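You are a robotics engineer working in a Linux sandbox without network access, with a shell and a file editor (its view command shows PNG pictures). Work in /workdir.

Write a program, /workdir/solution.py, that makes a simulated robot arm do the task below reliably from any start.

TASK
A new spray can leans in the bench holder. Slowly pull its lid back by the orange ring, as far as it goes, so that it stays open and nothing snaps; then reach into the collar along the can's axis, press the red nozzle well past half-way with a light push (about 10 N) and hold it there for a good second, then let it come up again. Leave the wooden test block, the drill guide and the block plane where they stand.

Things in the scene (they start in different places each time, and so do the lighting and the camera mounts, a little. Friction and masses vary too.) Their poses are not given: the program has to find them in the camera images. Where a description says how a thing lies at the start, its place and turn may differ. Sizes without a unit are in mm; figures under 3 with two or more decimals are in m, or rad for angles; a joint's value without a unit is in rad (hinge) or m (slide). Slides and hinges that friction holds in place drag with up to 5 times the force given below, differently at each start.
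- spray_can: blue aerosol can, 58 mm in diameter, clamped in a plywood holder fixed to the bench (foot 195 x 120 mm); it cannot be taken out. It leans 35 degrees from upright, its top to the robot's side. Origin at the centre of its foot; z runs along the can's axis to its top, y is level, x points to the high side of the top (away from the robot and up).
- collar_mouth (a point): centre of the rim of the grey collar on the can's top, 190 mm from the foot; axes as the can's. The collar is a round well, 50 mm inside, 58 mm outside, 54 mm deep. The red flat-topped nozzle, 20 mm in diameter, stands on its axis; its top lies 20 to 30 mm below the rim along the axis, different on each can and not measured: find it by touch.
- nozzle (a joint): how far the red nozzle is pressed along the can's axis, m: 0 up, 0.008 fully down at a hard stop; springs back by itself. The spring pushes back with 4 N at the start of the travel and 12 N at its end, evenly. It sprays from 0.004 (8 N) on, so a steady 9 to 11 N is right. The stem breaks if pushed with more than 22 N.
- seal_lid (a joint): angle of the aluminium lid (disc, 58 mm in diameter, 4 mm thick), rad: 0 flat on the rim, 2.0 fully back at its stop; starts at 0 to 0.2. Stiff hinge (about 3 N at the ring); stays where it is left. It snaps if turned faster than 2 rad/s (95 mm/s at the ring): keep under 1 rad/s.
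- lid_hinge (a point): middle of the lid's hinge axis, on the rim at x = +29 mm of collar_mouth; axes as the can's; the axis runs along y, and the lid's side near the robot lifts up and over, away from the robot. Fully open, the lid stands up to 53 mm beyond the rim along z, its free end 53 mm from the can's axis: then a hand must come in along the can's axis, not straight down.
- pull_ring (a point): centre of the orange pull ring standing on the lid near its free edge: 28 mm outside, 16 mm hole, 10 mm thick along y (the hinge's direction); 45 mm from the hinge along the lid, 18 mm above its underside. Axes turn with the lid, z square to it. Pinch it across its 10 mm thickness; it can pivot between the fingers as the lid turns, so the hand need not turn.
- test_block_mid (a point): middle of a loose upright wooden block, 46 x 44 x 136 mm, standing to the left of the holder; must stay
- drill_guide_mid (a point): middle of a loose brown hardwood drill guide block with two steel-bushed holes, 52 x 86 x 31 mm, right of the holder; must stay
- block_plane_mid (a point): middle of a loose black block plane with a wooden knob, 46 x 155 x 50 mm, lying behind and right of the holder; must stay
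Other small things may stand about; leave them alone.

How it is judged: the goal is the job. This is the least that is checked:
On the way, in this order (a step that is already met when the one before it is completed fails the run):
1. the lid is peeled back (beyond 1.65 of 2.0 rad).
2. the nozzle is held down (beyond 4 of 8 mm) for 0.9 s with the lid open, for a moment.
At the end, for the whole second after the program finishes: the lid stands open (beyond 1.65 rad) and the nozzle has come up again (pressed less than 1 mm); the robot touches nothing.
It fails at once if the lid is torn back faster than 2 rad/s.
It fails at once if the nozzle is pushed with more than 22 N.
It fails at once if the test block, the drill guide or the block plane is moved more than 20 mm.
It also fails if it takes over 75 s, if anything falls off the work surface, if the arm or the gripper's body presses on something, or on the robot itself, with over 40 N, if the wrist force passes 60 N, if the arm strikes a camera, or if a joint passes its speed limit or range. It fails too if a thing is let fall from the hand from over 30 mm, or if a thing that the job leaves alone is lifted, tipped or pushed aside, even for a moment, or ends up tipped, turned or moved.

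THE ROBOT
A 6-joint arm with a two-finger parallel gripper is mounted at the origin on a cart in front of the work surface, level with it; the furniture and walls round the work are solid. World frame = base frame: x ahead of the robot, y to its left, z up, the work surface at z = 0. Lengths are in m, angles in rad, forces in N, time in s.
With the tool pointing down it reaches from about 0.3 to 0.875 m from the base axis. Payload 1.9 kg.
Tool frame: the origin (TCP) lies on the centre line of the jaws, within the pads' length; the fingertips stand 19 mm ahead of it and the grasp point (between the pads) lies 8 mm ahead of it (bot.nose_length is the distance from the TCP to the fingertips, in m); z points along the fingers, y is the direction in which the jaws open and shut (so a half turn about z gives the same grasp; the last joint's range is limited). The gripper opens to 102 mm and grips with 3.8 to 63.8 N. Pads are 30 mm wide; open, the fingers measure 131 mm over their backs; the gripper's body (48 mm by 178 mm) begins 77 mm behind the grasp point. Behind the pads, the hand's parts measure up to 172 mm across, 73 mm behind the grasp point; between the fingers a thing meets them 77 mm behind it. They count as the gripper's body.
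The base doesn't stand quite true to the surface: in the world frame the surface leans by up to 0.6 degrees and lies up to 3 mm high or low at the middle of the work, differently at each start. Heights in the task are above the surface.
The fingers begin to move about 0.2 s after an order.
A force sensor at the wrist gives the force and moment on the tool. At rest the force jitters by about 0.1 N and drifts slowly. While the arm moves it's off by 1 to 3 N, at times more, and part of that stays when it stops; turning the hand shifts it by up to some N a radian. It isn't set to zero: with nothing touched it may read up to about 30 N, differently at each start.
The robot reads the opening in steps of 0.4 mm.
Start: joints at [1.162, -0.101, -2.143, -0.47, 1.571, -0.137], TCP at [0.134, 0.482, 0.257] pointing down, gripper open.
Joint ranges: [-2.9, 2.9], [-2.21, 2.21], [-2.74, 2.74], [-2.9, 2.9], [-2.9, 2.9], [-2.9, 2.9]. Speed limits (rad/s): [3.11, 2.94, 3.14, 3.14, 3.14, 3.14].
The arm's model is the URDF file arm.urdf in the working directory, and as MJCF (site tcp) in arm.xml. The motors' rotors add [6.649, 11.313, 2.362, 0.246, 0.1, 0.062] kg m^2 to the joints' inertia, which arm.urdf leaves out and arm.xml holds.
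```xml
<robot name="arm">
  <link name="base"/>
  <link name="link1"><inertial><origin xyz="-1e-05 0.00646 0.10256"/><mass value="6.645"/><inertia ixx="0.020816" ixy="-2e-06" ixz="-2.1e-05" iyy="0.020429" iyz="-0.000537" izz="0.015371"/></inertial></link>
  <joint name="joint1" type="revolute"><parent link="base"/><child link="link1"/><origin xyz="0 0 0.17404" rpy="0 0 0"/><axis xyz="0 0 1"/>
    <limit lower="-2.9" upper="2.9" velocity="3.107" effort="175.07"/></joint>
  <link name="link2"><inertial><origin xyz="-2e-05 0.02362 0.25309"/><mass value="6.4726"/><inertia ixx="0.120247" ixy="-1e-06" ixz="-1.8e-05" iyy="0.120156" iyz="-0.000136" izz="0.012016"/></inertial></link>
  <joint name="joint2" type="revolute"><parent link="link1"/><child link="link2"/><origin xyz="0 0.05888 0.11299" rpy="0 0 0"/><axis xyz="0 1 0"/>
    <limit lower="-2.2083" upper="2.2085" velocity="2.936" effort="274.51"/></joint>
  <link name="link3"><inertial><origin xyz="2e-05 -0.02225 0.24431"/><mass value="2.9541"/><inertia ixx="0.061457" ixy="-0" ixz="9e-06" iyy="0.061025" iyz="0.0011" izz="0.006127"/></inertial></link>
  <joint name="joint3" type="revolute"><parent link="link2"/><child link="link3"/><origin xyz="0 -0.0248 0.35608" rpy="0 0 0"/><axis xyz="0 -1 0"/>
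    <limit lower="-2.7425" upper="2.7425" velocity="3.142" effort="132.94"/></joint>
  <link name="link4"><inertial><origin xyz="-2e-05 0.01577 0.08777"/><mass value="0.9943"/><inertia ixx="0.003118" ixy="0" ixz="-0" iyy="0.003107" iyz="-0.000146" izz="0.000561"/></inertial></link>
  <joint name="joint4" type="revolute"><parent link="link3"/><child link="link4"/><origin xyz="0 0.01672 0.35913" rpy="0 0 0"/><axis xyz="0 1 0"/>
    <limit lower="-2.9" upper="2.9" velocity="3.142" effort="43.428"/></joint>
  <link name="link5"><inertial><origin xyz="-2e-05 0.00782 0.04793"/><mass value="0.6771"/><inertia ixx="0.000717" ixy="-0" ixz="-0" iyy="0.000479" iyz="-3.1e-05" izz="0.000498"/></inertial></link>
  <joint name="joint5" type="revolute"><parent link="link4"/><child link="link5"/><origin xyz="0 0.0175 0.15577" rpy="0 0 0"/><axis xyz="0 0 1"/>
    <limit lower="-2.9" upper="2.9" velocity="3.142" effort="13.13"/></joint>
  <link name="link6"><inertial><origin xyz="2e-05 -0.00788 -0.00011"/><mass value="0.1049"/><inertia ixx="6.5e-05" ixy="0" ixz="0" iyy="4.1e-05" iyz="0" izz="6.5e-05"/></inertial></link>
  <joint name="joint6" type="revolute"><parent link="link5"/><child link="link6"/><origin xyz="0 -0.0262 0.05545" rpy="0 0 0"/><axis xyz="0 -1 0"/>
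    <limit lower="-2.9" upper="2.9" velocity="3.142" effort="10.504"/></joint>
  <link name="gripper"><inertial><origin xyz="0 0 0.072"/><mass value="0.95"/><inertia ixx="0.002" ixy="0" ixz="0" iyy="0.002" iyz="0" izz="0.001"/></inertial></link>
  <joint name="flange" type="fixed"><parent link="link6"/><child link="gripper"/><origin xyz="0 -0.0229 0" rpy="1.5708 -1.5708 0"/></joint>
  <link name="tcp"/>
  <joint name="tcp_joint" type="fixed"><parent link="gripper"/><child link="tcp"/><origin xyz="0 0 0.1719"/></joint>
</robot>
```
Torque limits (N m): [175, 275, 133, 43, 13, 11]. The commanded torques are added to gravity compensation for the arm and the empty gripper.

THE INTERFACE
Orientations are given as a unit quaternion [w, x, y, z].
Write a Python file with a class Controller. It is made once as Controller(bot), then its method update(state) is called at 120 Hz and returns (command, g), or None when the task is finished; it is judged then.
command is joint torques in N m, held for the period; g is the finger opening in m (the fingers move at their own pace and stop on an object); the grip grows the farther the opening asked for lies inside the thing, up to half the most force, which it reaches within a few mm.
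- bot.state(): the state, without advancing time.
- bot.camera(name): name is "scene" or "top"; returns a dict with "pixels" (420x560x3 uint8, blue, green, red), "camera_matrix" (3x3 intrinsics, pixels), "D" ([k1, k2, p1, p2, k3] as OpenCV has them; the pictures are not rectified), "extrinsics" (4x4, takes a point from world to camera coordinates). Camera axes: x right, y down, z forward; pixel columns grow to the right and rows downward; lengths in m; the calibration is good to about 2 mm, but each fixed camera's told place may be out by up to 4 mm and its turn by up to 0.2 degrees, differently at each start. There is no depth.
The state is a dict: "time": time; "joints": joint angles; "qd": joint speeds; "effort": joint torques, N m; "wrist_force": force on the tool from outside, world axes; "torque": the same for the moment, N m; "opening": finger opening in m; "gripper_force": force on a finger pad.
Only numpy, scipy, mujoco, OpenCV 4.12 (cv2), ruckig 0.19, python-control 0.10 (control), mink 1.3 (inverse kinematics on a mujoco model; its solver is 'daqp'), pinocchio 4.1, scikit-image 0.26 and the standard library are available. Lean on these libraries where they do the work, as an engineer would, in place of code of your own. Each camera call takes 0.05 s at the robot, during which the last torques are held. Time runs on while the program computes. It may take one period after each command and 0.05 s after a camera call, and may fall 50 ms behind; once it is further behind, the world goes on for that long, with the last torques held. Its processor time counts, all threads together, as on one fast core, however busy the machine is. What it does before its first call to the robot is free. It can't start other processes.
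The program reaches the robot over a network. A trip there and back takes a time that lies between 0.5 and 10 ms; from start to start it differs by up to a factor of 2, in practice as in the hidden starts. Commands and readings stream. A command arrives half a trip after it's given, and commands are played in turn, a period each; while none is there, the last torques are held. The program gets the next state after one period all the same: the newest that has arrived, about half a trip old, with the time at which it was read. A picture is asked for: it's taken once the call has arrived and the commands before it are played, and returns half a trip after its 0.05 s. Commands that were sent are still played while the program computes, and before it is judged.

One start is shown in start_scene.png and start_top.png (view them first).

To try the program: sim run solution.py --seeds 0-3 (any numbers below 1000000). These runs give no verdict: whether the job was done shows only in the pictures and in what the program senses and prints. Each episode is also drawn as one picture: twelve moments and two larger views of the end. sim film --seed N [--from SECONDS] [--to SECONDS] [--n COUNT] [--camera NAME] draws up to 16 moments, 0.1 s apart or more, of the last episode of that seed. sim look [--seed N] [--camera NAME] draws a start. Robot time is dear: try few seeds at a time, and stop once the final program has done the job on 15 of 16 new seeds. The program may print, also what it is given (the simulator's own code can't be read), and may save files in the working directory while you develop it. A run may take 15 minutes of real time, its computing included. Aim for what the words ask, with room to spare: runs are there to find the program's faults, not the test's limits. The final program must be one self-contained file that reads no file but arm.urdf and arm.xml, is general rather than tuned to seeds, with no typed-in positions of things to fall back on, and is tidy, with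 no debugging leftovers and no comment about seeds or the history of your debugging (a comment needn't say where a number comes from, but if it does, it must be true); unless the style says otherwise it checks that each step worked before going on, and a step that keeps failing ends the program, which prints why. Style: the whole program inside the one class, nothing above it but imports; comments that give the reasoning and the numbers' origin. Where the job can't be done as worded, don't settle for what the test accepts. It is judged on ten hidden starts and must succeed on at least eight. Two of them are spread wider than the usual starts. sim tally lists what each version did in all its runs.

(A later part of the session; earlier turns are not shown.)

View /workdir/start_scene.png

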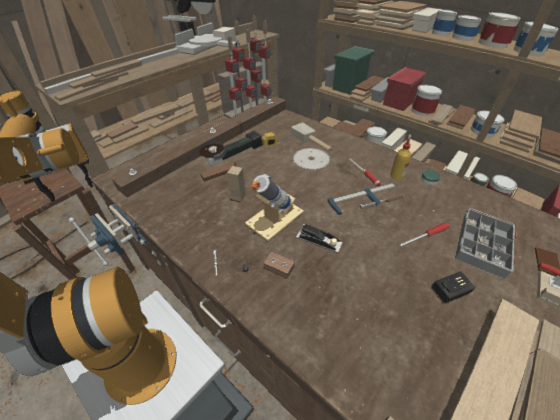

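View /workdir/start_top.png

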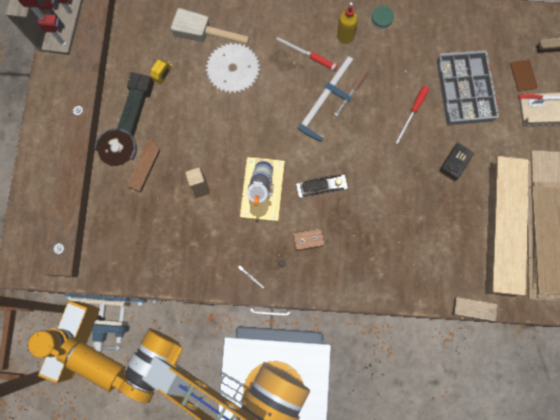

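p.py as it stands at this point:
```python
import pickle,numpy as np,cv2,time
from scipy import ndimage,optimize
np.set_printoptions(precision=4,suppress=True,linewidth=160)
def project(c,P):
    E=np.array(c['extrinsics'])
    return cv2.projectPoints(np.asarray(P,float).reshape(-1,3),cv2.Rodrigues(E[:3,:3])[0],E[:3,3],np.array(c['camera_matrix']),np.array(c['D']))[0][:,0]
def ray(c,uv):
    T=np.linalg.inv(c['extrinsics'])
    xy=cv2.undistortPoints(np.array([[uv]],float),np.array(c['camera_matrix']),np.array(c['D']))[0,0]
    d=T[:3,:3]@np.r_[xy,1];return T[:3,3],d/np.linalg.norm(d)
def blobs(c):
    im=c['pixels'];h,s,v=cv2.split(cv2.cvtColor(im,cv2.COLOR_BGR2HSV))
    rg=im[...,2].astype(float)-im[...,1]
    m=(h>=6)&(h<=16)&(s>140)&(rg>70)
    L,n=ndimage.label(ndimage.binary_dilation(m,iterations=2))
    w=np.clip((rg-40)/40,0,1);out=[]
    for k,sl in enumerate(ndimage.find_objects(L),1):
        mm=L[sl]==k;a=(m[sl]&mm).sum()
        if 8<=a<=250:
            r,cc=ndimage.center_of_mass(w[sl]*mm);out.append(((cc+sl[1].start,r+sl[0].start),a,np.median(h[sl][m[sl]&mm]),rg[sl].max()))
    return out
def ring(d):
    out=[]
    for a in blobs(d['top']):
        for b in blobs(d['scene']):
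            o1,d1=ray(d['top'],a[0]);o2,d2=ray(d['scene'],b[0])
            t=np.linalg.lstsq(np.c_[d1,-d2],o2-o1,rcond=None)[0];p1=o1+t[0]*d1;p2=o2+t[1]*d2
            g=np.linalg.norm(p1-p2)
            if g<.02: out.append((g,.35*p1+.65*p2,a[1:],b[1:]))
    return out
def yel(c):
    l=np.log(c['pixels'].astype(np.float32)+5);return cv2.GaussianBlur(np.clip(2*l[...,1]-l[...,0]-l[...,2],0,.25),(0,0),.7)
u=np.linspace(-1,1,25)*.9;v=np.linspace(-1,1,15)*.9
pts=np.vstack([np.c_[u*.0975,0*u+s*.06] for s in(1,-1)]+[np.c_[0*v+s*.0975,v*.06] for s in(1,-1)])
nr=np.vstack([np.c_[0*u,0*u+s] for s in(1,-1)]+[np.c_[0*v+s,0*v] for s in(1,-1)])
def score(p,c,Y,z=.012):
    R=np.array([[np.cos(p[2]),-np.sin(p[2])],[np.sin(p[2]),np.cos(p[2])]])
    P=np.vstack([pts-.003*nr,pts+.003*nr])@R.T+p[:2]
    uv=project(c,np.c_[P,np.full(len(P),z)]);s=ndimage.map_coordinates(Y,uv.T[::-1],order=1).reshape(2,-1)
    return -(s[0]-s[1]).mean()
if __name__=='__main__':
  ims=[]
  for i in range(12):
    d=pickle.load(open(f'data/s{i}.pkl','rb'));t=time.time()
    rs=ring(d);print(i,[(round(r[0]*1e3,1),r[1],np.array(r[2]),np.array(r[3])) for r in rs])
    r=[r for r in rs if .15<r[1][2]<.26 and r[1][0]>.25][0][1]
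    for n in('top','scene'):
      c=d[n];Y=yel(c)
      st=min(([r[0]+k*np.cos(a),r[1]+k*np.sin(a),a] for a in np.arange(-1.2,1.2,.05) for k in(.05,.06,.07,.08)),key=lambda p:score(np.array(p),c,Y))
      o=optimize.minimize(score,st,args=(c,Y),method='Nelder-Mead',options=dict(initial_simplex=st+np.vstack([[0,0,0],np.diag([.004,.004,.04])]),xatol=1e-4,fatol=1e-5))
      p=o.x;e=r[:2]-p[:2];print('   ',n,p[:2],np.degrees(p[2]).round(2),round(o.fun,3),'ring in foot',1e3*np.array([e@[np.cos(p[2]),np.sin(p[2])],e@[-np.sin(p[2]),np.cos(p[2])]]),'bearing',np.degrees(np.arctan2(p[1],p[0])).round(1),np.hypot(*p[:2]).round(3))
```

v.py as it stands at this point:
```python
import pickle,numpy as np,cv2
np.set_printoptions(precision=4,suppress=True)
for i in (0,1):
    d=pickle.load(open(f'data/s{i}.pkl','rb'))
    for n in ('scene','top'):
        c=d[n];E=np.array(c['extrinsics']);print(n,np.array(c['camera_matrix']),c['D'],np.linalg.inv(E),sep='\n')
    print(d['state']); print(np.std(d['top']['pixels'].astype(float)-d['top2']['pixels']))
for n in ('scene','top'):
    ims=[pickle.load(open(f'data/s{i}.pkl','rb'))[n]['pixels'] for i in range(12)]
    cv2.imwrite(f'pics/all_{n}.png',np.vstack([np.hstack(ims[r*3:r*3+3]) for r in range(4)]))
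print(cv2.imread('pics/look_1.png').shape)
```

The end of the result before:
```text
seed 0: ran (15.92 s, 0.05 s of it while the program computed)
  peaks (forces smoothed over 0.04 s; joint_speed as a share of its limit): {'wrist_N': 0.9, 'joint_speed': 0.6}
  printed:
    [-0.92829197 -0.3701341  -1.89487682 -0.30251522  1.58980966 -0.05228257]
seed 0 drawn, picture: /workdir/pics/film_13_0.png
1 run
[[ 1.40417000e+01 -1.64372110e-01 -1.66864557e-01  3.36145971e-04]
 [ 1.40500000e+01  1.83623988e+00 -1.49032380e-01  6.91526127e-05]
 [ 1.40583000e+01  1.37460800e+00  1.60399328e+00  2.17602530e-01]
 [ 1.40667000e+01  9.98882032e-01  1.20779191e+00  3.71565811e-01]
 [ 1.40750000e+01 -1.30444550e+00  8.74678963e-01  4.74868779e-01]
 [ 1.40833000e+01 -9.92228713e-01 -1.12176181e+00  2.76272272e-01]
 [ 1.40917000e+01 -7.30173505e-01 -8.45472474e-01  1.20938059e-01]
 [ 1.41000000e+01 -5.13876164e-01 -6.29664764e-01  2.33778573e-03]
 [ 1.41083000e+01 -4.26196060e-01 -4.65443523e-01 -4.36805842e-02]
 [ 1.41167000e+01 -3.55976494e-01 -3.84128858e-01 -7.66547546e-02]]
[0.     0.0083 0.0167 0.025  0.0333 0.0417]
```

```bash
cd /workdir; ls pics
```

View /workdir/pics/p.png

View /workdir/pics/f.png

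View /workdir/pics/film_13_0.png

```text
all_scene.png
all_top.png
f.png
film_13_0.png
look_1.png
p.png
r.png
z_scene.png
z_top.png
```

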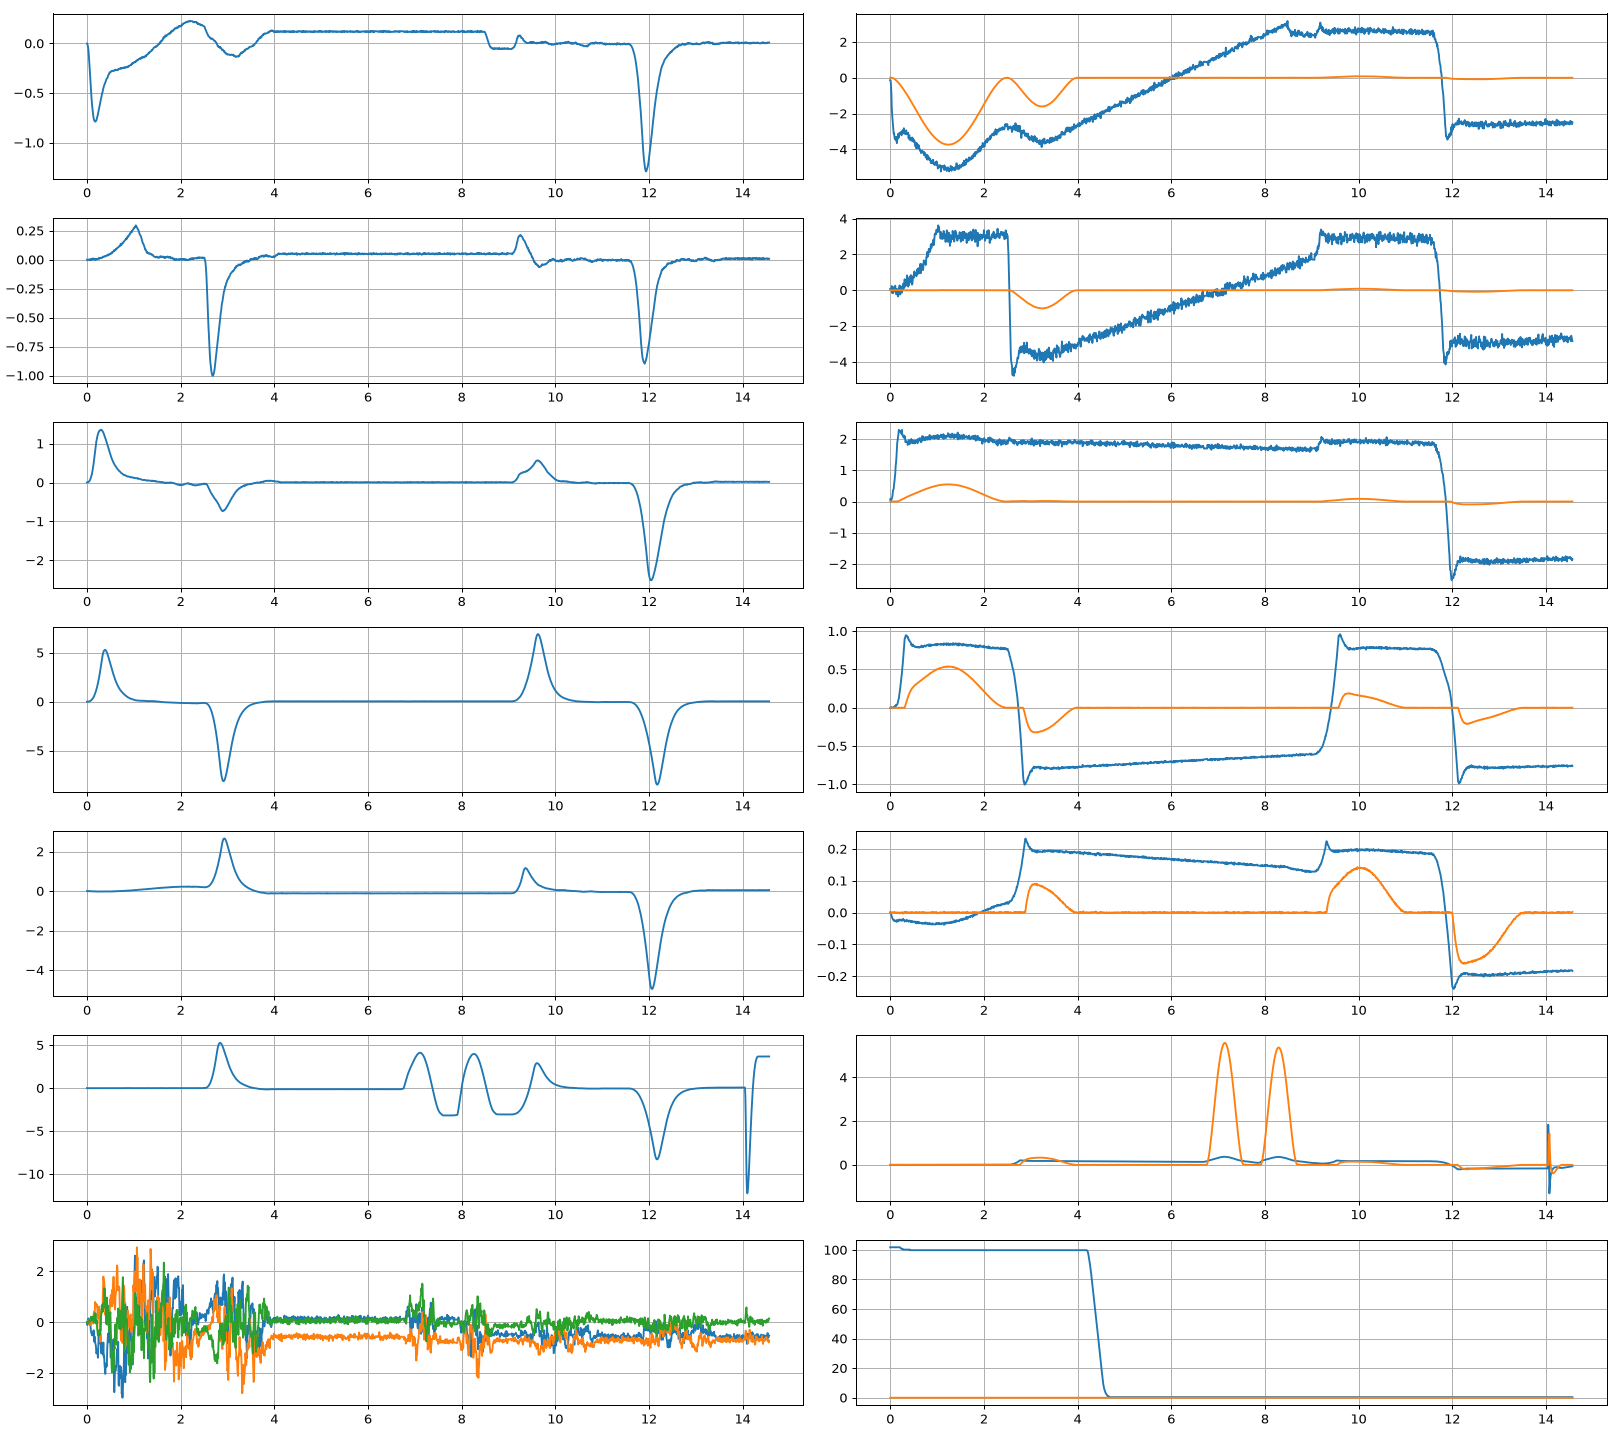

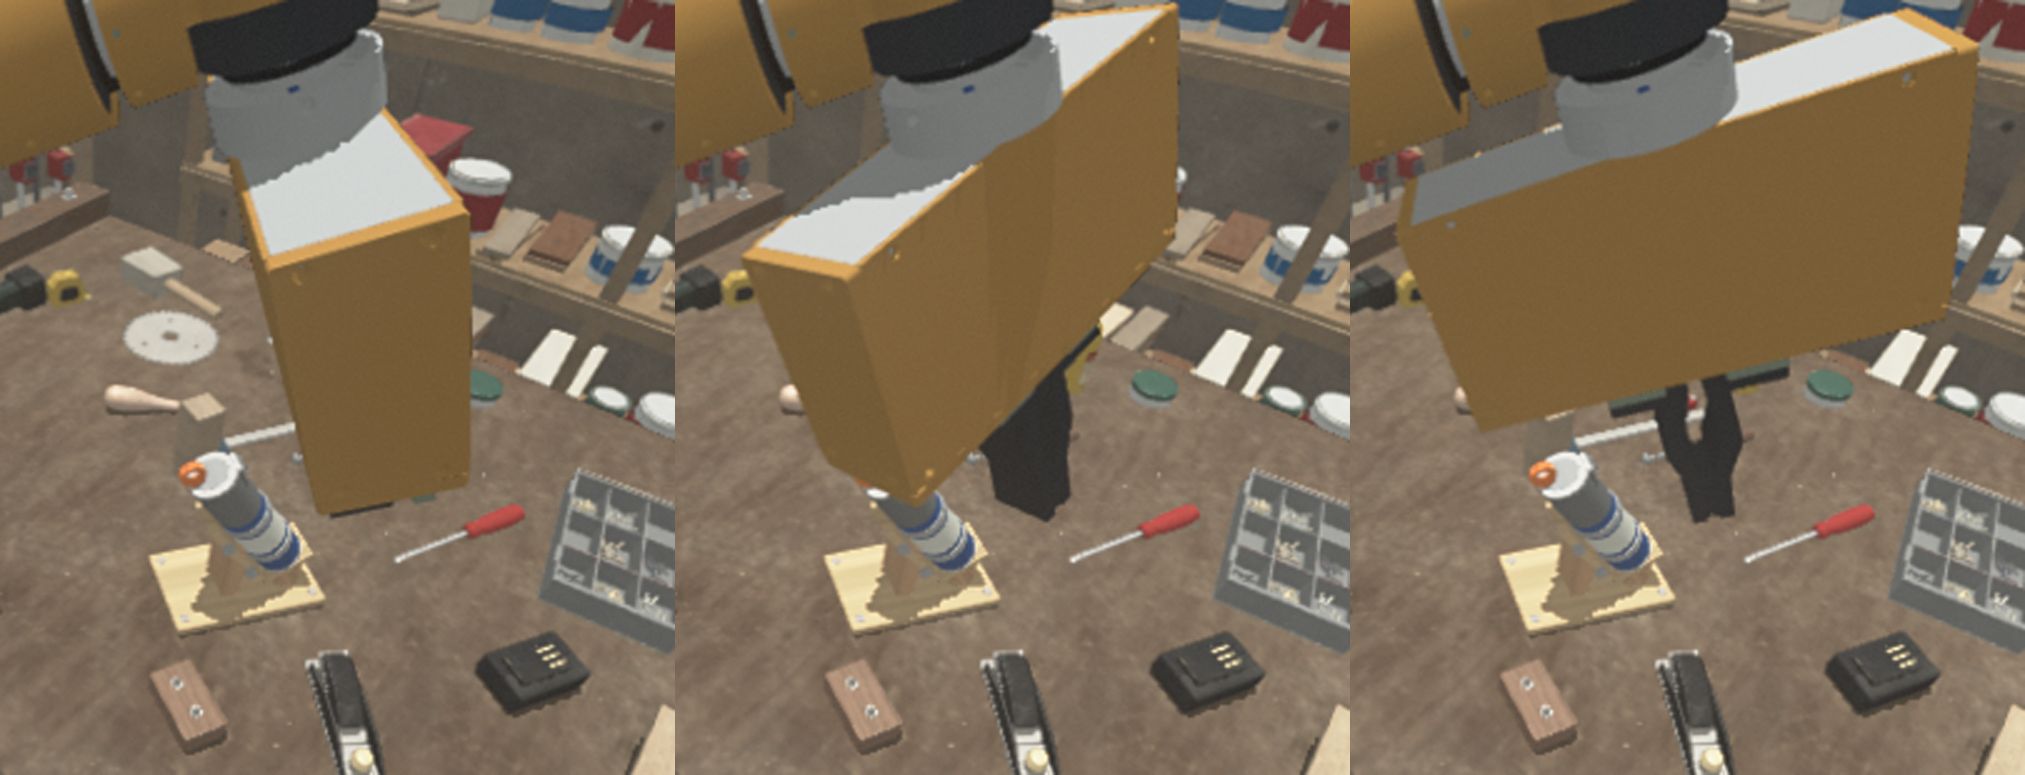

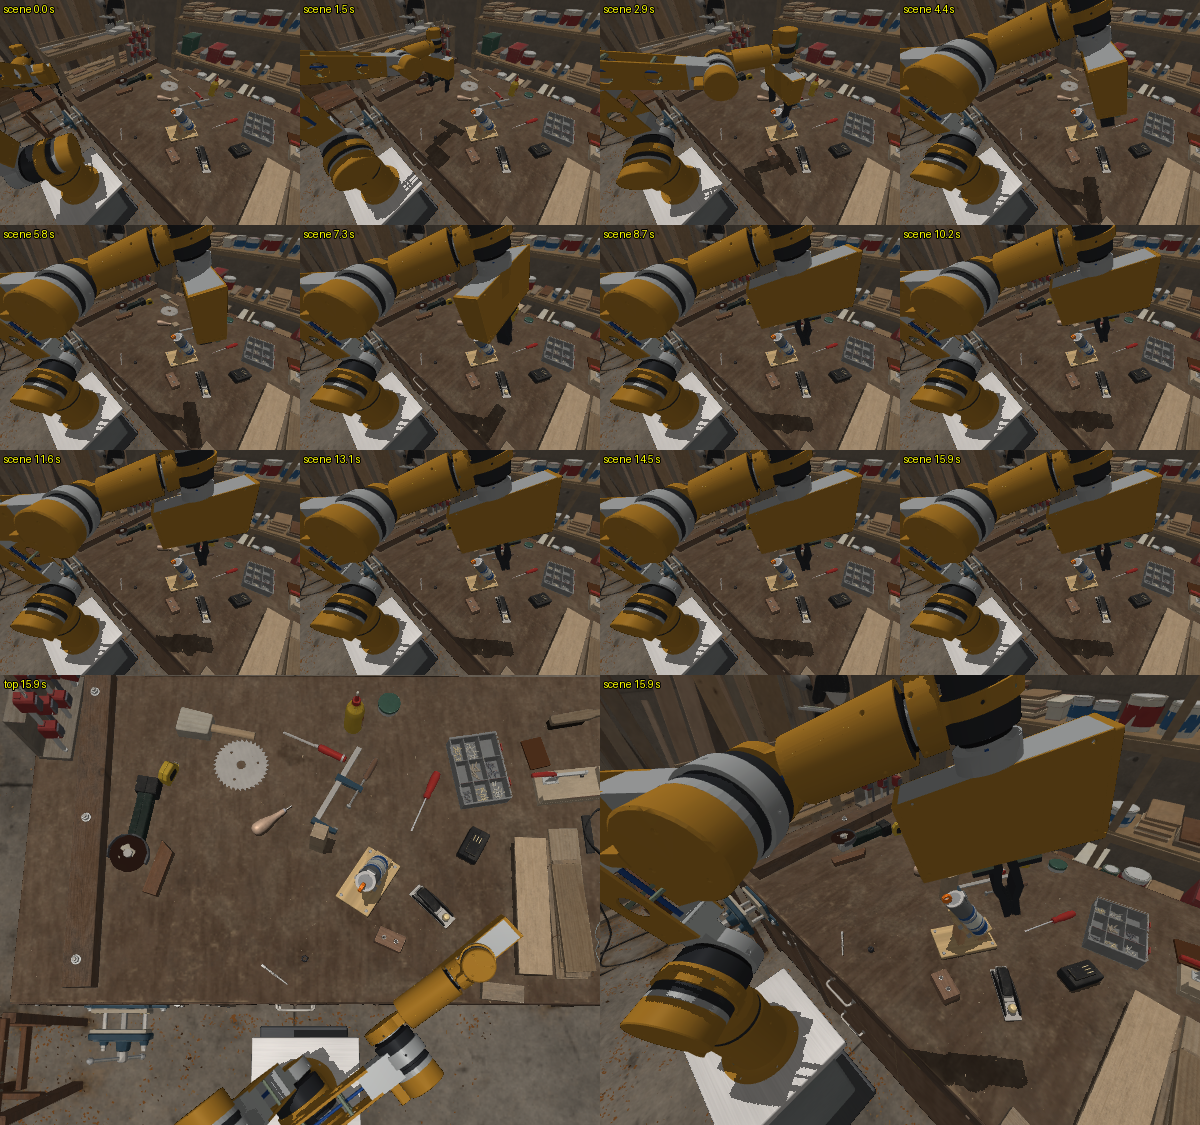

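```bash
cd /workdir; cat > solution.py <<'E'
import cv2
import mink
import mujoco
import numpy as np
import ruckig
from scipy import ndimage, optimize
from scipy.spatial.transform import Rotation


class Controller:
    """Opens the spray can's lid by its ring, then presses the nozzle.

    The cameras place the ring only to about 5 mm, which is all the room the shut fingers
    have in the collar, so the ring's place is refined by touch. The rest of the can follows
    from the ring, the holder's heading and the sizes in the task.

    The job is a generator that yields once per control period. It steers the point midway
    between the fingertips ("tip") and the hand's "lean": its turn about the hinge's
    direction, 0 along the can's axis and counted like the lid's angle. The jaws always open
    along the hinge. Units are m, rad, N and s.
    """

    class StepFailed(Exception):
        """A step's check did not pass; the message says why."""

    DT = 1 / 120
    TRIES = 3
    UP = np.array([0.0, 0.0, 1.0])

    # From the task's description.
    CAN_TILT = np.radians(35)                    # also the lean of a hand that points down
    FOOT_HALF = np.array([0.0975, 0.060])
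    HINGE_X = 0.029
    RING_ON_LID = np.array([-0.045, 0.0, 0.018])
    RING_RADIUS = 0.014
    RING_THICKNESS = 0.010
    LID_START = 0.1                              # middle of 0 to 0.2
    LID_STOP = 2.0
    PAD_HALF_WIDTH = 0.015
    PRESS_FORCE = 10.0                           # 4 N + 1 N/mm: 6 of the nozzle's 8 mm

    # The tip's place from the ring's centre when gripping, in the leaning hand's axes. The
    # lid lies 14 mm under that centre; reaching only 7 mm past it, and standing 4 mm to the
    # hinge's side, keeps the pads' trailing corner within 13 mm of it, so the corner clears
    # the lid however far the ring pivots.
    GRIP_OFFSET = np.array([0.004, 0.0, -0.007])
    JAWS_CLEAR = 0.036                           # 13 mm of room on each side of the ring

    # Servo gains per unit inertia: 35 rad/s with damping 0.85, which leaves some phase margin
    # even with a 10 ms network trip. The integral takes up contact loads.
    KP, KD, KI = 1225.0, 60.0, 6000.0
    # 80 % of the joints' dry friction as measured in slow moves, so as not to overcompensate.
    FRICTION = 0.8 * np.array([2.6, 2.9, 1.9, 0.78, 0.19, 0.17])

    def __init__(self, bot):
        self.bot = bot
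        self.model = mujoco.MjModel.from_xml_path("arm.xml")
        self.model.opt.gravity[:] = 0            # the robot compensates gravity itself
        self.model.site("tcp").pos[2] += bot.nose_length
        self.data = mujoco.MjData(self.model)

        # Position far outweighs orientation: for a can so near that the elbow cannot fold
        # enough, the tip keeps to its path and the hand leans a few degrees instead.
        self.task = mink.FrameTask("tcp", "site", position_cost=1.0, orientation_cost=0.02)
        self.limits = [mink.ConfigurationLimit(self.model, gain=0.15,
                                               min_distance_from_limits=0.035)]

        self.state = bot.state()
        self.q_ref = np.array(self.state["joints"])
        self.integral = np.zeros(6)
        self.jaws = self.state["opening"]
        self.tip = self.lean = None              # as commanded
        self.tip_now = None                      # as measured
        self.reading = np.array(self.state["wrist_force"])
        self.zero = self.reading.copy()

        self.axes = self.ring = self.hinge = None
        self.lid = self.LID_START
        self.job = self.do_job()

    def update(self, state):
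        self.state = state
        self.data.qpos[:] = state["joints"]
        mujoco.mj_kinematics(self.model, self.data)
        self.tip_now = self.data.site("tcp").xpos.copy()
        self.reading += 0.25 * (state["wrist_force"] - self.reading)   # 30 ms low-pass

        q_before = self.q_ref
        try:
            next(self.job)
        except StopIteration:
            return None
        return self.torques((self.q_ref - q_before) / self.DT), self.jaws

    # ------------------------------------------------------------------ the job

    def do_job(self):
        try:
            yield from self.attempt("finding the can", self.find_can)
            yield from self.swing_over_ring()
            yield from self.attempt("feeling for the ring", self.feel_ring)
            yield from self.attempt("opening the lid", self.open_lid)
            yield from self.cross_over_lid()
            yield from self.attempt("pressing the nozzle", self.press_nozzle)
            print("Done: the lid is open, and the nozzle was held down and let go.")
        except self.StepFailed as why:
            print(f"Stopped: {why}.")
        yield from self.wait(0.2)

    def attempt(self, name, step):
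        """Run a step until its checks pass, drawing the hand clear after each failure."""
        for _ in range(self.TRIES):
            try:
                return (yield from step())
            except self.StepFailed as why:
                print(f"{name}: {why}")
                if self.tip is not None:
                    yield from self.withdraw()
        raise self.StepFailed(f"{name} failed {self.TRIES} times")

    def find_can(self):
        """The ring is the orange spot that both cameras see above the holder's foot."""
        yield from self.wait(0.1)
        top, scene = self.bot.camera("top"), self.bot.camera("scene")
        fits = [(*self.fit_foot(top, ring), ring) for ring in self.ring_candidates(top, scene)]
        if not fits:
            raise self.StepFailed("no orange ring seen by both cameras")
        contrast, heading, self.ring = max(fits, key=lambda fit: fit[0])
        if contrast < 0.03:                      # real feet measured 0.07 and more
            raise self.StepFailed("no holder under the orange spot")
        self.axes = Rotation.from_euler("ZY", [heading, -self.CAN_TILT]).as_matrix()
        print(f"ring seen at {self.ring.round(3)}, heading {np.degrees(heading):.1f} deg")

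    def swing_over_ring(self):
        """Both ends of this joint move are well above the tallest loose thing (136 mm)."""
        tip = self.ring + 0.08 * self.UP
        start, goal = self.q_ref, self.solve_pose(tip, self.CAN_TILT)
        if goal is None:
            raise self.StepFailed("the can is out of reach")
        self.jaws = 0.0
        for share in self.profile(np.abs(goal - start).max() / 0.9, ramp=0.6):
            self.q_ref = start + share * (goal - start)
            yield
        self.tip, self.lean = tip, self.CAN_TILT

    def feel_ring(self):
        """Touch the ring's top and its near side with the shut fingers, pointing down."""
        ahead = np.cross(self.axes[:, 1], self.UP)
        doubt = 0.014                            # beyond the cameras' worst error
        ring = self.ring.copy()

        top = ring + self.RING_RADIUS * self.UP
        yield from self.move(top + doubt * self.UP, self.CAN_TILT)
        if not (yield from self.probe(-self.UP, 2 * doubt)):
            raise self.StepFailed("nothing felt where the ring's top should be")
        ring[2] += self.tip_now[2] - top[2]
        yield from self.move(self.tip + 0.005 * self.UP)

        # With the tips 5 mm below the ring's centre, the pads' straight edge meets the ring.
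        side = ring - (self.RING_RADIUS + self.PAD_HALF_WIDTH) * ahead - 0.005 * self.UP
        start = side - doubt * ahead
        yield from self.move(np.r_[start[:2], self.tip[2]])
        yield from self.move(start)
        if not (yield from self.probe(ahead, 2 * doubt)):
            raise self.StepFailed("nothing felt where the ring's side should be")
        ring += ahead * (ahead @ (self.tip_now - side))
        yield from self.move(self.tip - 0.004 * ahead)
        yield from self.move(self.tip + 0.028 * self.UP)

        print(f"ring felt {(1e3 * (ring - self.ring)).round(1)} mm from where it was seen")
        self.ring = ring
        self.hinge = ring - self.turned(self.lid) @ self.RING_ON_LID

    def open_lid(self):
        try:
            last_lean = self.farthest_lean()
            # A lean of 0.3 rad or more keeps the elbow off its limit at the nearest cans.
            yield from self.grip_ring(np.clip(self.lid, 0.3, last_lean))
            yield from self.pull_ring(last_lean)
        except self.StepFailed:
            yield from self.set_jaws(self.JAWS_CLEAR)
            raise
        yield from self.set_jaws(self.JAWS_CLEAR)
        yield from self.withdraw()

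    def farthest_lean(self):
        """How far the hand can turn with the lid before the elbow is nearly straight."""
        for lean in np.arange(1.4, self.CAN_TILT, -0.1):
            q = self.solve_pose(self.grip_point(self.LID_STOP, lean, back=0.045), lean)
            if q is not None and q[2] < -0.6:
                return lean
        return self.CAN_TILT

    def grip_ring(self, lean):
        """Straddle the ring and shut slowly, letting the first pad to touch centre the hand."""
        across = self.axes[:, 1]
        self.jaws = self.JAWS_CLEAR
        yield from self.move(self.grip_point(self.lid, lean, back=0.028), lean)
        if (yield from self.probe(-self.turned(lean)[:, 2], 0.028, speed=0.02, limit=3.0)):
            raise self.StepFailed("a finger met something on the way round the ring")

        yield from self.tare()
        while self.jaws > 0:
            self.jaws = max(0.0, self.jaws - 0.010 * self.DT)
            self.tip = self.tip + across * self.give(across, gain=0.002)
            yield
        if not self.holds_ring():
            raise self.StepFailed(f"the jaws shut to {1e3 * self.state['opening']:.1f} mm, "
                                  "which is not the ring's thickness")
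        self.hinge += across * (across @ (self.tip_now - self.hinge))

    def pull_ring(self, last_lean):
        """Lead the ring round the hinge until the lid's stop is felt."""
        across = self.axes[:, 1]
        first_lid, first_lean = self.lid, self.lean
        self.hinge += self.tip - self.grip_point(self.lid, self.lean)
        rate, slack, drags = 0.0, 0.0, []
        while True:
            radial = self.turned(self.lid) @ self.RING_ON_LID / np.linalg.norm(self.RING_ON_LID)
            drag = -self.force() @ np.cross(across, radial)
            drags.append(drag)
            if not self.holds_ring():
                raise self.StepFailed(f"the ring slipped out at {self.lid:.2f} rad")
            if np.linalg.norm(self.force()) > 40:
                raise self.StepFailed(f"the lid jammed at {self.lid:.2f} rad")
            if self.lid > self.LID_STOP + 0.35:
                raise self.StepFailed("the lid's stop was not felt")
            near_stop = self.lid > self.LID_STOP - 0.2
            if near_stop and len(drags) > 150 and drag > np.median(drags[-150:]) + 5:
                break
            rate += np.clip((0.15 if near_stop else 0.35) - rate, -0.5 * self.DT, 0.5 * self.DT)
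            self.lid += rate * self.DT
            slack += self.give(radial)
            self.hinge += across * self.give(across)
            lean = -0.05 * np.logaddexp(-(first_lean + self.lid - first_lid) / 0.05, -last_lean / 0.05)
            yield from self.steer(self.grip_point(self.lid, lean) + slack * radial, lean)
        print(f"lid's stop felt at {self.lid:.2f} rad, drag {np.median(drags):.1f} N, slack {slack*1e3:.1f}, lean {lean:.2f}")
        self.lid = self.LID_STOP

    def cross_over_lid(self):
        """Pass 30 mm beyond the open lid's free end (x = z = 53 mm) on to the can's axis."""
        self.jaws = 0.0
        yield from self.move(self.at_mouth(0.070, 0.090), self.CAN_TILT)
        yield from self.move(self.at_mouth(0.0, 0.070), 0.3)

    def press_nozzle(self):
        axis = self.axes[:, 2]
        yield from self.move(self.at_mouth(0.0, 0.012), 0.0)
        if (yield from self.probe(-axis, 0.022, speed=0.015, limit=3.0)):
            raise self.StepFailed("the fingers met the collar's rim")
        if not (yield from self.probe(-axis, 0.030, limit=2.5)):
            raise self.StepFailed("no nozzle felt in the collar")
        top = self.tip_now

        held = 0.0
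        for _ in range(round(6 / self.DT)):
            push, travel = self.force() @ axis, (top - self.tip_now) @ axis
            held = held + self.DT if travel > 0.005 and abs(push - self.PRESS_FORCE) < 1.5 else 0.0
            if held > 1.5:
                break
            step = -axis * self.DT * np.clip(0.003 * (self.PRESS_FORCE - push), -0.006, 0.006)
            step += sum(side * self.give(side) for side in self.axes.T[:2])
            yield from self.steer(self.tip + step, 0.0)
        else:
            raise self.StepFailed(f"it gave {1e3 * travel:.1f} mm under {push:.1f} N")
        print(f"nozzle held {1e3 * travel:.1f} mm down with {push:.1f} N for {held:.1f} s")
        yield from self.move(self.tip + (travel + 0.003) * axis, speed=0.012)
        yield from self.withdraw()

    # ------------------------------------------------------------------ geometry

    def turned(self, angle):
        """The can's axes turned about the hinge: those of the lid, or of a leaning hand."""
        return self.axes @ Rotation.from_euler("y", angle).as_matrix()

    def at_mouth(self, x, z):
        """World place of a point given in the axes of the collar's mouth."""
        return self.hinge + self.axes @ [x - self.HINGE_X, 0.0, z]

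    def grip_point(self, lid, lean, back=0.0):
        """The tip's place when holding the ring, or `back` short of it along the hand."""
        ring = self.hinge + self.turned(lid) @ self.RING_ON_LID
        return ring + self.turned(lean) @ (self.GRIP_OFFSET + [0.0, 0.0, back])

    # ------------------------------------------------------------------ touch

    def force(self):
        return self.reading - self.zero

    def tare(self):
        """Zero the sensor at rest; every move leaves it with a slightly different offset."""
        yield from self.wait(0.15)
        samples = []
        for _ in self.wait(0.2):
            samples.append(self.state["wrist_force"])
            yield
        self.zero = np.mean(samples, axis=0)

    def give(self, direction, gain=0.001):
        """One period's yield to the force along a direction, at `gain` m/s per N. The first
        0.7 N are ignored: twice the sensor's noise as measured in slow moves."""
        push = self.force() @ direction
        return gain * self.DT * (push - np.clip(push, -0.7, 0.7))

    def probe(self, direction, distance, speed=0.008, limit=1.8):
        """Advance until `limit` N oppose the move; tell whether they did. The default is
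        below the 3 N that turn the lid."""
        yield from self.tare()
        start = self.tip
        for share in self.profile(distance / speed):
            yield from self.steer(start + share * distance * direction, self.lean)
            if -self.force() @ direction > limit:
                return True
        return False

    def holds_ring(self):
        return abs(self.state["opening"] - self.RING_THICKNESS) < 0.003

    # ------------------------------------------------------------------ motion

    def wait(self, seconds):
        for _ in range(round(seconds / self.DT)):
            yield

    def set_jaws(self, opening):
        self.jaws = opening
        yield from self.wait(0.6)                # 0.2 s of delay, then the fingers' travel

    def withdraw(self):
        """Back out along the hand's axis: 45 mm frees the fingers from collar and ring."""
        yield from self.move(self.tip + 0.045 * self.turned(self.lean)[:, 2], speed=0.05)

    def move(self, tip, lean=None, speed=0.08):
        """Take the tip along a straight line, turning the hand at up to 0.6 rad/s."""
        first_tip, first_lean = self.tip, self.lean
        turn = 0.0 if lean is None else lean - first_lean
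        for share in self.profile(max(np.linalg.norm(tip - first_tip) / speed, abs(turn) / 0.6)):
            yield from self.steer(first_tip + share * (tip - first_tip), first_lean + share * turn)

    def profile(self, seconds, ramp=0.2):
        """Jerk-limited progress from 0 to 1, one value per period, for a move that would take
        `seconds` at full speed and gains that speed in about `ramp` seconds."""
        speed = 1 / max(seconds, self.DT)
        move, path = ruckig.InputParameter(1), ruckig.Trajectory(1)
        move.current_position, move.target_position = [0.0], [1.0]
        move.max_velocity = [speed]
        move.max_acceleration = [speed / ramp]
        move.max_jerk = [3 * speed / ramp**2]
        ruckig.Ruckig(1).calculate(move, path)
        for time in np.arange(self.DT, path.duration + self.DT, self.DT):
            yield path.at_time(time)[0][0]

    def steer(self, tip, lean):
        """Command a pose for one period; it is so near the last that one IK step reaches it."""
        self.tip, self.lean = tip, lean
        self.q_ref, _ = self.ik_step(self.q_ref, tip, lean, damping=1e-8)
        yield

    def solve_pose(self, tip, lean):
        """Joint angles that bring the tip to a distant pose, or None if there are none."""
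        q = self.q_ref
        for _ in range(60):
            q, error = self.ik_step(q, tip, lean, damping=1e-5)
            if error < 1e-3:
                return q
        return None

    def ik_step(self, q, tip, lean, damping):
        """One IK step from q, and the pose error before it. A step is held to 0.3 rad so that
        elbow and wrist stay on the branch they start on."""
        self.arm.update(q)
        hand = mink.SO3.from_matrix(self.turned(lean) * [1, -1, -1])   # fingers towards the can
        self.task.set_target(mink.SE3.from_rotation_and_translation(hand, tip))
        step = mink.solve_ik(self.arm, [self.task], 1.0, "daqp", damping, limits=self.limits)
        error = np.linalg.norm(self.task.compute_error(self.arm))
        return q + step / max(1.0, np.abs(step).max() / 0.3), error

    def torques(self, speed_ref):
        """Computed-torque PID with friction feed-forward."""
        error = self.q_ref - self.state["joints"]
        self.integral += error * self.DT
        self.data.qvel[:] = speed_ref
        self.data.qacc[:] = (self.KP * error + self.KI * self.integral
                             + self.KD * (speed_ref - self.state["qd"]))
        mujoco.mj_inverse(self.model, self.data)
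        return self.data.qfrc_inverse + self.FRICTION * np.tanh(speed_ref / 0.005)

    # ------------------------------------------------------------------ vision

    def ring_candidates(self, top, scene):
        """Places where sight lines to orange spots meet, within the arm's reach and at about
        the height of the top of a leaning 190 mm can."""
        scene_lines = [self.sight_line(scene, spot) for spot in self.orange_spots(scene)]
        for spot in self.orange_spots(top):
            eye_a, ray_a = self.sight_line(top, spot)
            for eye_b, ray_b in scene_lines:
                ranges = np.linalg.lstsq(np.c_[ray_a, -ray_b], eye_b - eye_a, rcond=None)[0]
                a, b = eye_a + ranges[0] * ray_a, eye_b + ranges[1] * ray_b
                point = np.average([a, b], axis=0, weights=ranges[::-1])   # trust the nearer
                # The stated mounting errors can part the two lines by nearly 20 mm.
                if (np.linalg.norm(a - b) < 0.02 and 0.16 < point[2] < 0.28
                        and point[0] > 0.2 and 0.3 < np.hypot(*point[:2]) < 0.875):
                    yield point

    @staticmethod
    def orange_spots(picture):
        """Centres of small orange patches. In the pictures the ring's hue is 10 to 15, between
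        the red handles and the yellow arm, and its red exceeds its green by 90 or more, where
        wood stays under 40."""
        pixels = picture["pixels"]
        hue, saturation, _ = cv2.split(cv2.cvtColor(pixels, cv2.COLOR_BGR2HSV))
        excess = pixels[..., 2].astype(np.float32) - pixels[..., 1]
        orange = (hue >= 6) & (hue <= 16) & (saturation > 130) & (excess > 55)
        labels, _ = ndimage.label(ndimage.binary_dilation(orange, iterations=2))
        for label, box in enumerate(ndimage.find_objects(labels), 1):
            patch = labels[box] == label
            if 5 <= np.count_nonzero(orange[box] & patch) <= 250:
                row, column = ndimage.center_of_mass(patch * np.clip(excess[box] - 40, 0, 40))
                yield column + box[1].start, row + box[0].start

    @staticmethod
    def sight_line(picture, pixel):
        pose = np.linalg.inv(picture["extrinsics"])
        flat = cv2.undistortPoints(np.array([[pixel]], float), np.array(picture["camera_matrix"]),
                                   np.array(picture["D"]))
        ray = pose[:3, :3] @ np.r_[flat.ravel(), 1.0]
        return pose[:3, 3], ray / np.linalg.norm(ray)

    @staticmethod
    def project(picture, points):
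        pose = np.array(picture["extrinsics"])
        return cv2.projectPoints(points, cv2.Rodrigues(pose[:3, :3])[0], pose[:3, 3],
                                 np.array(picture["camera_matrix"]), np.array(picture["D"]))[0][:, 0]

    def fit_foot(self, picture, ring):
        """Fit the outline of the holder's foot under a ring; return (contrast, heading).

        The plywood is yellower than the bench: log(G^2 / RB) is about 0.3 against 0, and,
        being a ratio, stays so in shadow."""
        blue, green, red = cv2.split(np.log(picture["pixels"].astype(np.float32) + 5))
        yellow = cv2.GaussianBlur(np.clip(2 * green - red - blue, 0, 0.25), (0, 0), 0.7)
        square = np.array([point for along in np.linspace(-0.9, 0.9, 20) for edge in (-1, 1)
                           for point in ((along, edge), (edge, along))])
        # Samples 3 mm (one pixel) inside and outside the edge, on a board about 12 mm thick.
        outline = np.vstack([square * (self.FOOT_HALF + gap) for gap in (-0.003, 0.003)])
        outline = np.c_[outline, np.full(len(outline), 0.012)]

        def cost(pose):
            points = Rotation.from_euler("z", pose[2]).apply(outline) + [pose[0], pose[1], 0.0]
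            columns, rows = self.project(picture, points).T
            inside, outside = ndimage.map_coordinates(yellow, [rows, columns], order=1).reshape(2, -1)
            return np.mean(outside - inside)

        # The pictures show the foot's centre about 82 mm behind the ring.
        guess = min((np.array([ring[0] + behind * np.cos(heading),
                               ring[1] + behind * np.sin(heading), heading])
                     for heading in np.arange(-1.4, 1.4, 0.04)
                     for behind in (0.076, 0.082, 0.088)), key=cost)
        simplex = guess + np.vstack([np.zeros(3), np.diag([0.004, 0.004, 0.04])])
        fit = optimize.minimize(cost, guess, method="Nelder-Mead",
                                options={"initial_simplex": simplex})
        return -fit.fun, fit.x[2]
E
sed -i 's|^        self.task = mink.FrameTask|        self.arm = mink.Configuration(self.model)\n&|' solution.py
cat > tail_dev.py <<'E'

import pickle
Base=Controller
class Controller(Base):
    def __init__(s,bot):
        super().__init__(bot);s.log=[]
    def update(s,st):
        r=super().update(st)
        g=s.job;names=[]
        while g is not None and hasattr(g,'gi_code'): names.append(g.gi_code.co_name);g=g.gi_yieldfrom
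        if s.tip is not None:
            s.log.append(dict(st,qr=s.q_ref.copy(),tip=s.tip.copy(),now=s.tip_now.copy(),R=s.data.site_xmat[0].copy(),lean=s.lean,lid=s.lid,F=s.force(),ph='/'.join(names),hinge=s.hinge.copy() if s.hinge is not None else np.zeros(3)))
        if r is None:
            k='%.4f'%s.ring[0];print('LOG',k);pickle.dump((s.log,s.axes,s.hinge),open('data/l_%s.pkl'%k,'wb'))
        return r
E
cat > pl.py <<'E'
import pickle,numpy as np,sys
import matplotlib;matplotlib.use('Agg');import matplotlib.pyplot as P
ks=sys.argv[1:];f,A=P.subplots(6,len(ks),figsize=(20,15),squeeze=False,sharex='col')
for k,a in zip(ks,A.T):
    log,C,H=pickle.load(open(f'data/l_{k}.pkl','rb'));L={k:np.array([r[k] for r in log]) for k in log[0]};t=L['time']
    a[0].plot(t,((L['now']-H)@C+[.029,0,0])*1e3);a[0].set_title('tip in mouth '+k)
    F=L['F']@C;a[1].plot(t,F);a[1].set_title('F can')
    b=L['lid']+np.arctan2(18,45);a[2].plot(t,-F[:,0]*np.cos(b)+F[:,2]*np.sin(b),t,-F[:,0]*np.sin(b)-F[:,2]*np.cos(b));a[2].set_title('radial, drag')
    a[3].plot(t,L['lid'],t,L['lean'],t,-L['joints'][:,2]);a[4].plot(t,L['opening']*1e3,t,L['gripper_force'],t[1:],np.linalg.norm(np.diff(L['now'],axis=0),axis=1)*120e3);a[4].set_ylim(0,50)
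    a[5].plot(t,(L['tip']-L['now'])@C*1e3)
    for x in a:x.grid()
P.tight_layout();P.savefig('pics/p.png',dpi=85)
E
cat > off.py <<'E'
import pickle,numpy as np,time,solution
for i in range(12):
    d=pickle.load(open(f'data/s{i}.pkl','rb'))
    class B:
        nose_length=.019
        def state(s):return d['state']
        def camera(s,n):return d[n]
    c=solution.Controller(B());ts=[]
    for k in range(600):
        t=time.process_time();c.update(dict(d['state'],joints=c.q_ref));ts.append(time.process_time()-t)
    print(c.q_ref.round(2),max(ts),np.mean(ts[-50:]))
E
python3 off.py && cat solution.py tail_dev.py > dev.py && sim run dev.py --seeds 0-1
```

```text
ring seen at [ 0.559 -0.152  0.221], heading -33.8 deg
[-0.38  0.12 -1.91 -0.46  1.57  0.21] 0.05187978799999993 0.00012718369999999534
ring seen at [0.491 0.174 0.213], heading 18.3 deg
[ 0.21 -0.02 -2.1  -0.51  1.57 -0.11] 0.04616142400000012 0.00015362612000000553
ring seen at [ 0.454 -0.074  0.215], heading -19.4 deg
[-0.31 -0.22 -2.25 -0.46  1.57  0.03] 0.048845277000000076 0.00013173670000000027
ring seen at [ 0.456 -0.199  0.22 ], heading -1.6 deg
[-0.55 -0.11 -2.14 -0.46  1.57 -0.52] 0.04781847399999983 0.0001282781000000055
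ring seen at [0.566 0.016 0.23 ], heading -6.9 deg
[-0.09  0.07 -1.94 -0.45  1.57  0.03] 0.050768399999999936 0.00012061848000000542
ring seen at [0.46  0.114 0.22 ], heading -8.5 deg
[ 0.1  -0.18 -2.22 -0.47  1.57  0.25] 0.05849272300000008 0.0001279628999999982
ring seen at [ 0.532 -0.009  0.221], heading -7.9 deg
[-0.15 -0.01 -2.05 -0.48  1.57 -0.01] 0.05409823299999994 0.0001340533199999694
ring seen at [0.594 0.036 0.221], heading -27.9 deg
[-0.05  0.16 -1.87 -0.46  1.57  0.43] 0.057455233999999855 0.00013007449999996368
ring seen at [0.503 0.09  0.222], heading -3.7 deg
[ 0.04 -0.07 -2.11 -0.47  1.57  0.11] 0.0582683180000001 0.00012879889999998896
ring seen at [ 0.506 -0.162  0.214], heading -8.0 deg
[-0.44 -0.   -2.06 -0.49  1.57 -0.3 ] 0.054468213999999904 0.00013331109999999312
ring seen at [0.525 0.037 0.223], heading -1.4 deg
[-0.06 -0.03 -2.07 -0.47  1.57 -0.04] 0.059066754999999915 0.00013191210000003118
ring seen at [0.515 0.131 0.216], heading -10.1 deg
[ 0.12  0.   -2.07 -0.5   1.57  0.3 ] 0.05484965200000014 0.00012743129999995162
seed 0: ran (41.89 s, 0.17 s of it while the program computed)
  peaks (forces smoothed over 0.04 s; joint_speed as a share of its limit): {'wrist_N': 37.46, 'joint_speed': 0.48}
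  printed:
    ring seen at [ 0.559 -0.152  0.221], heading -33.8 deg
    ring felt [-0.4  0.2 -2.1] mm from where it was seen
    lid's stop felt at 2.25 rad, drag 16.0 N, slack -4.6, lean 1.10
    nozzle held 5.3 mm down with 10.1 N for 1.5 s
    Done: the lid is open, and the nozzle was held down and let go.
    LOG 0.5586
seed 1: stopped at 16.16 s: the force at the wrist passed 60 N (16.16 s)
  peaks (forces smoothed over 0.04 s; joint_speed as a share of its limit): {'wrist_N': 64.83, 'joint_speed': 0.7}
  printed:
    ring seen at [0.491 0.174 0.213], heading 18.4 deg
    ring felt [-2.9 -1.   2.7] mm from where it was seen
seed 0 drawn, picture: /workdir/pics/film_15_0.png
seed 1 drawn, picture: /workdir/pics/film_15_1.png
2 run
```

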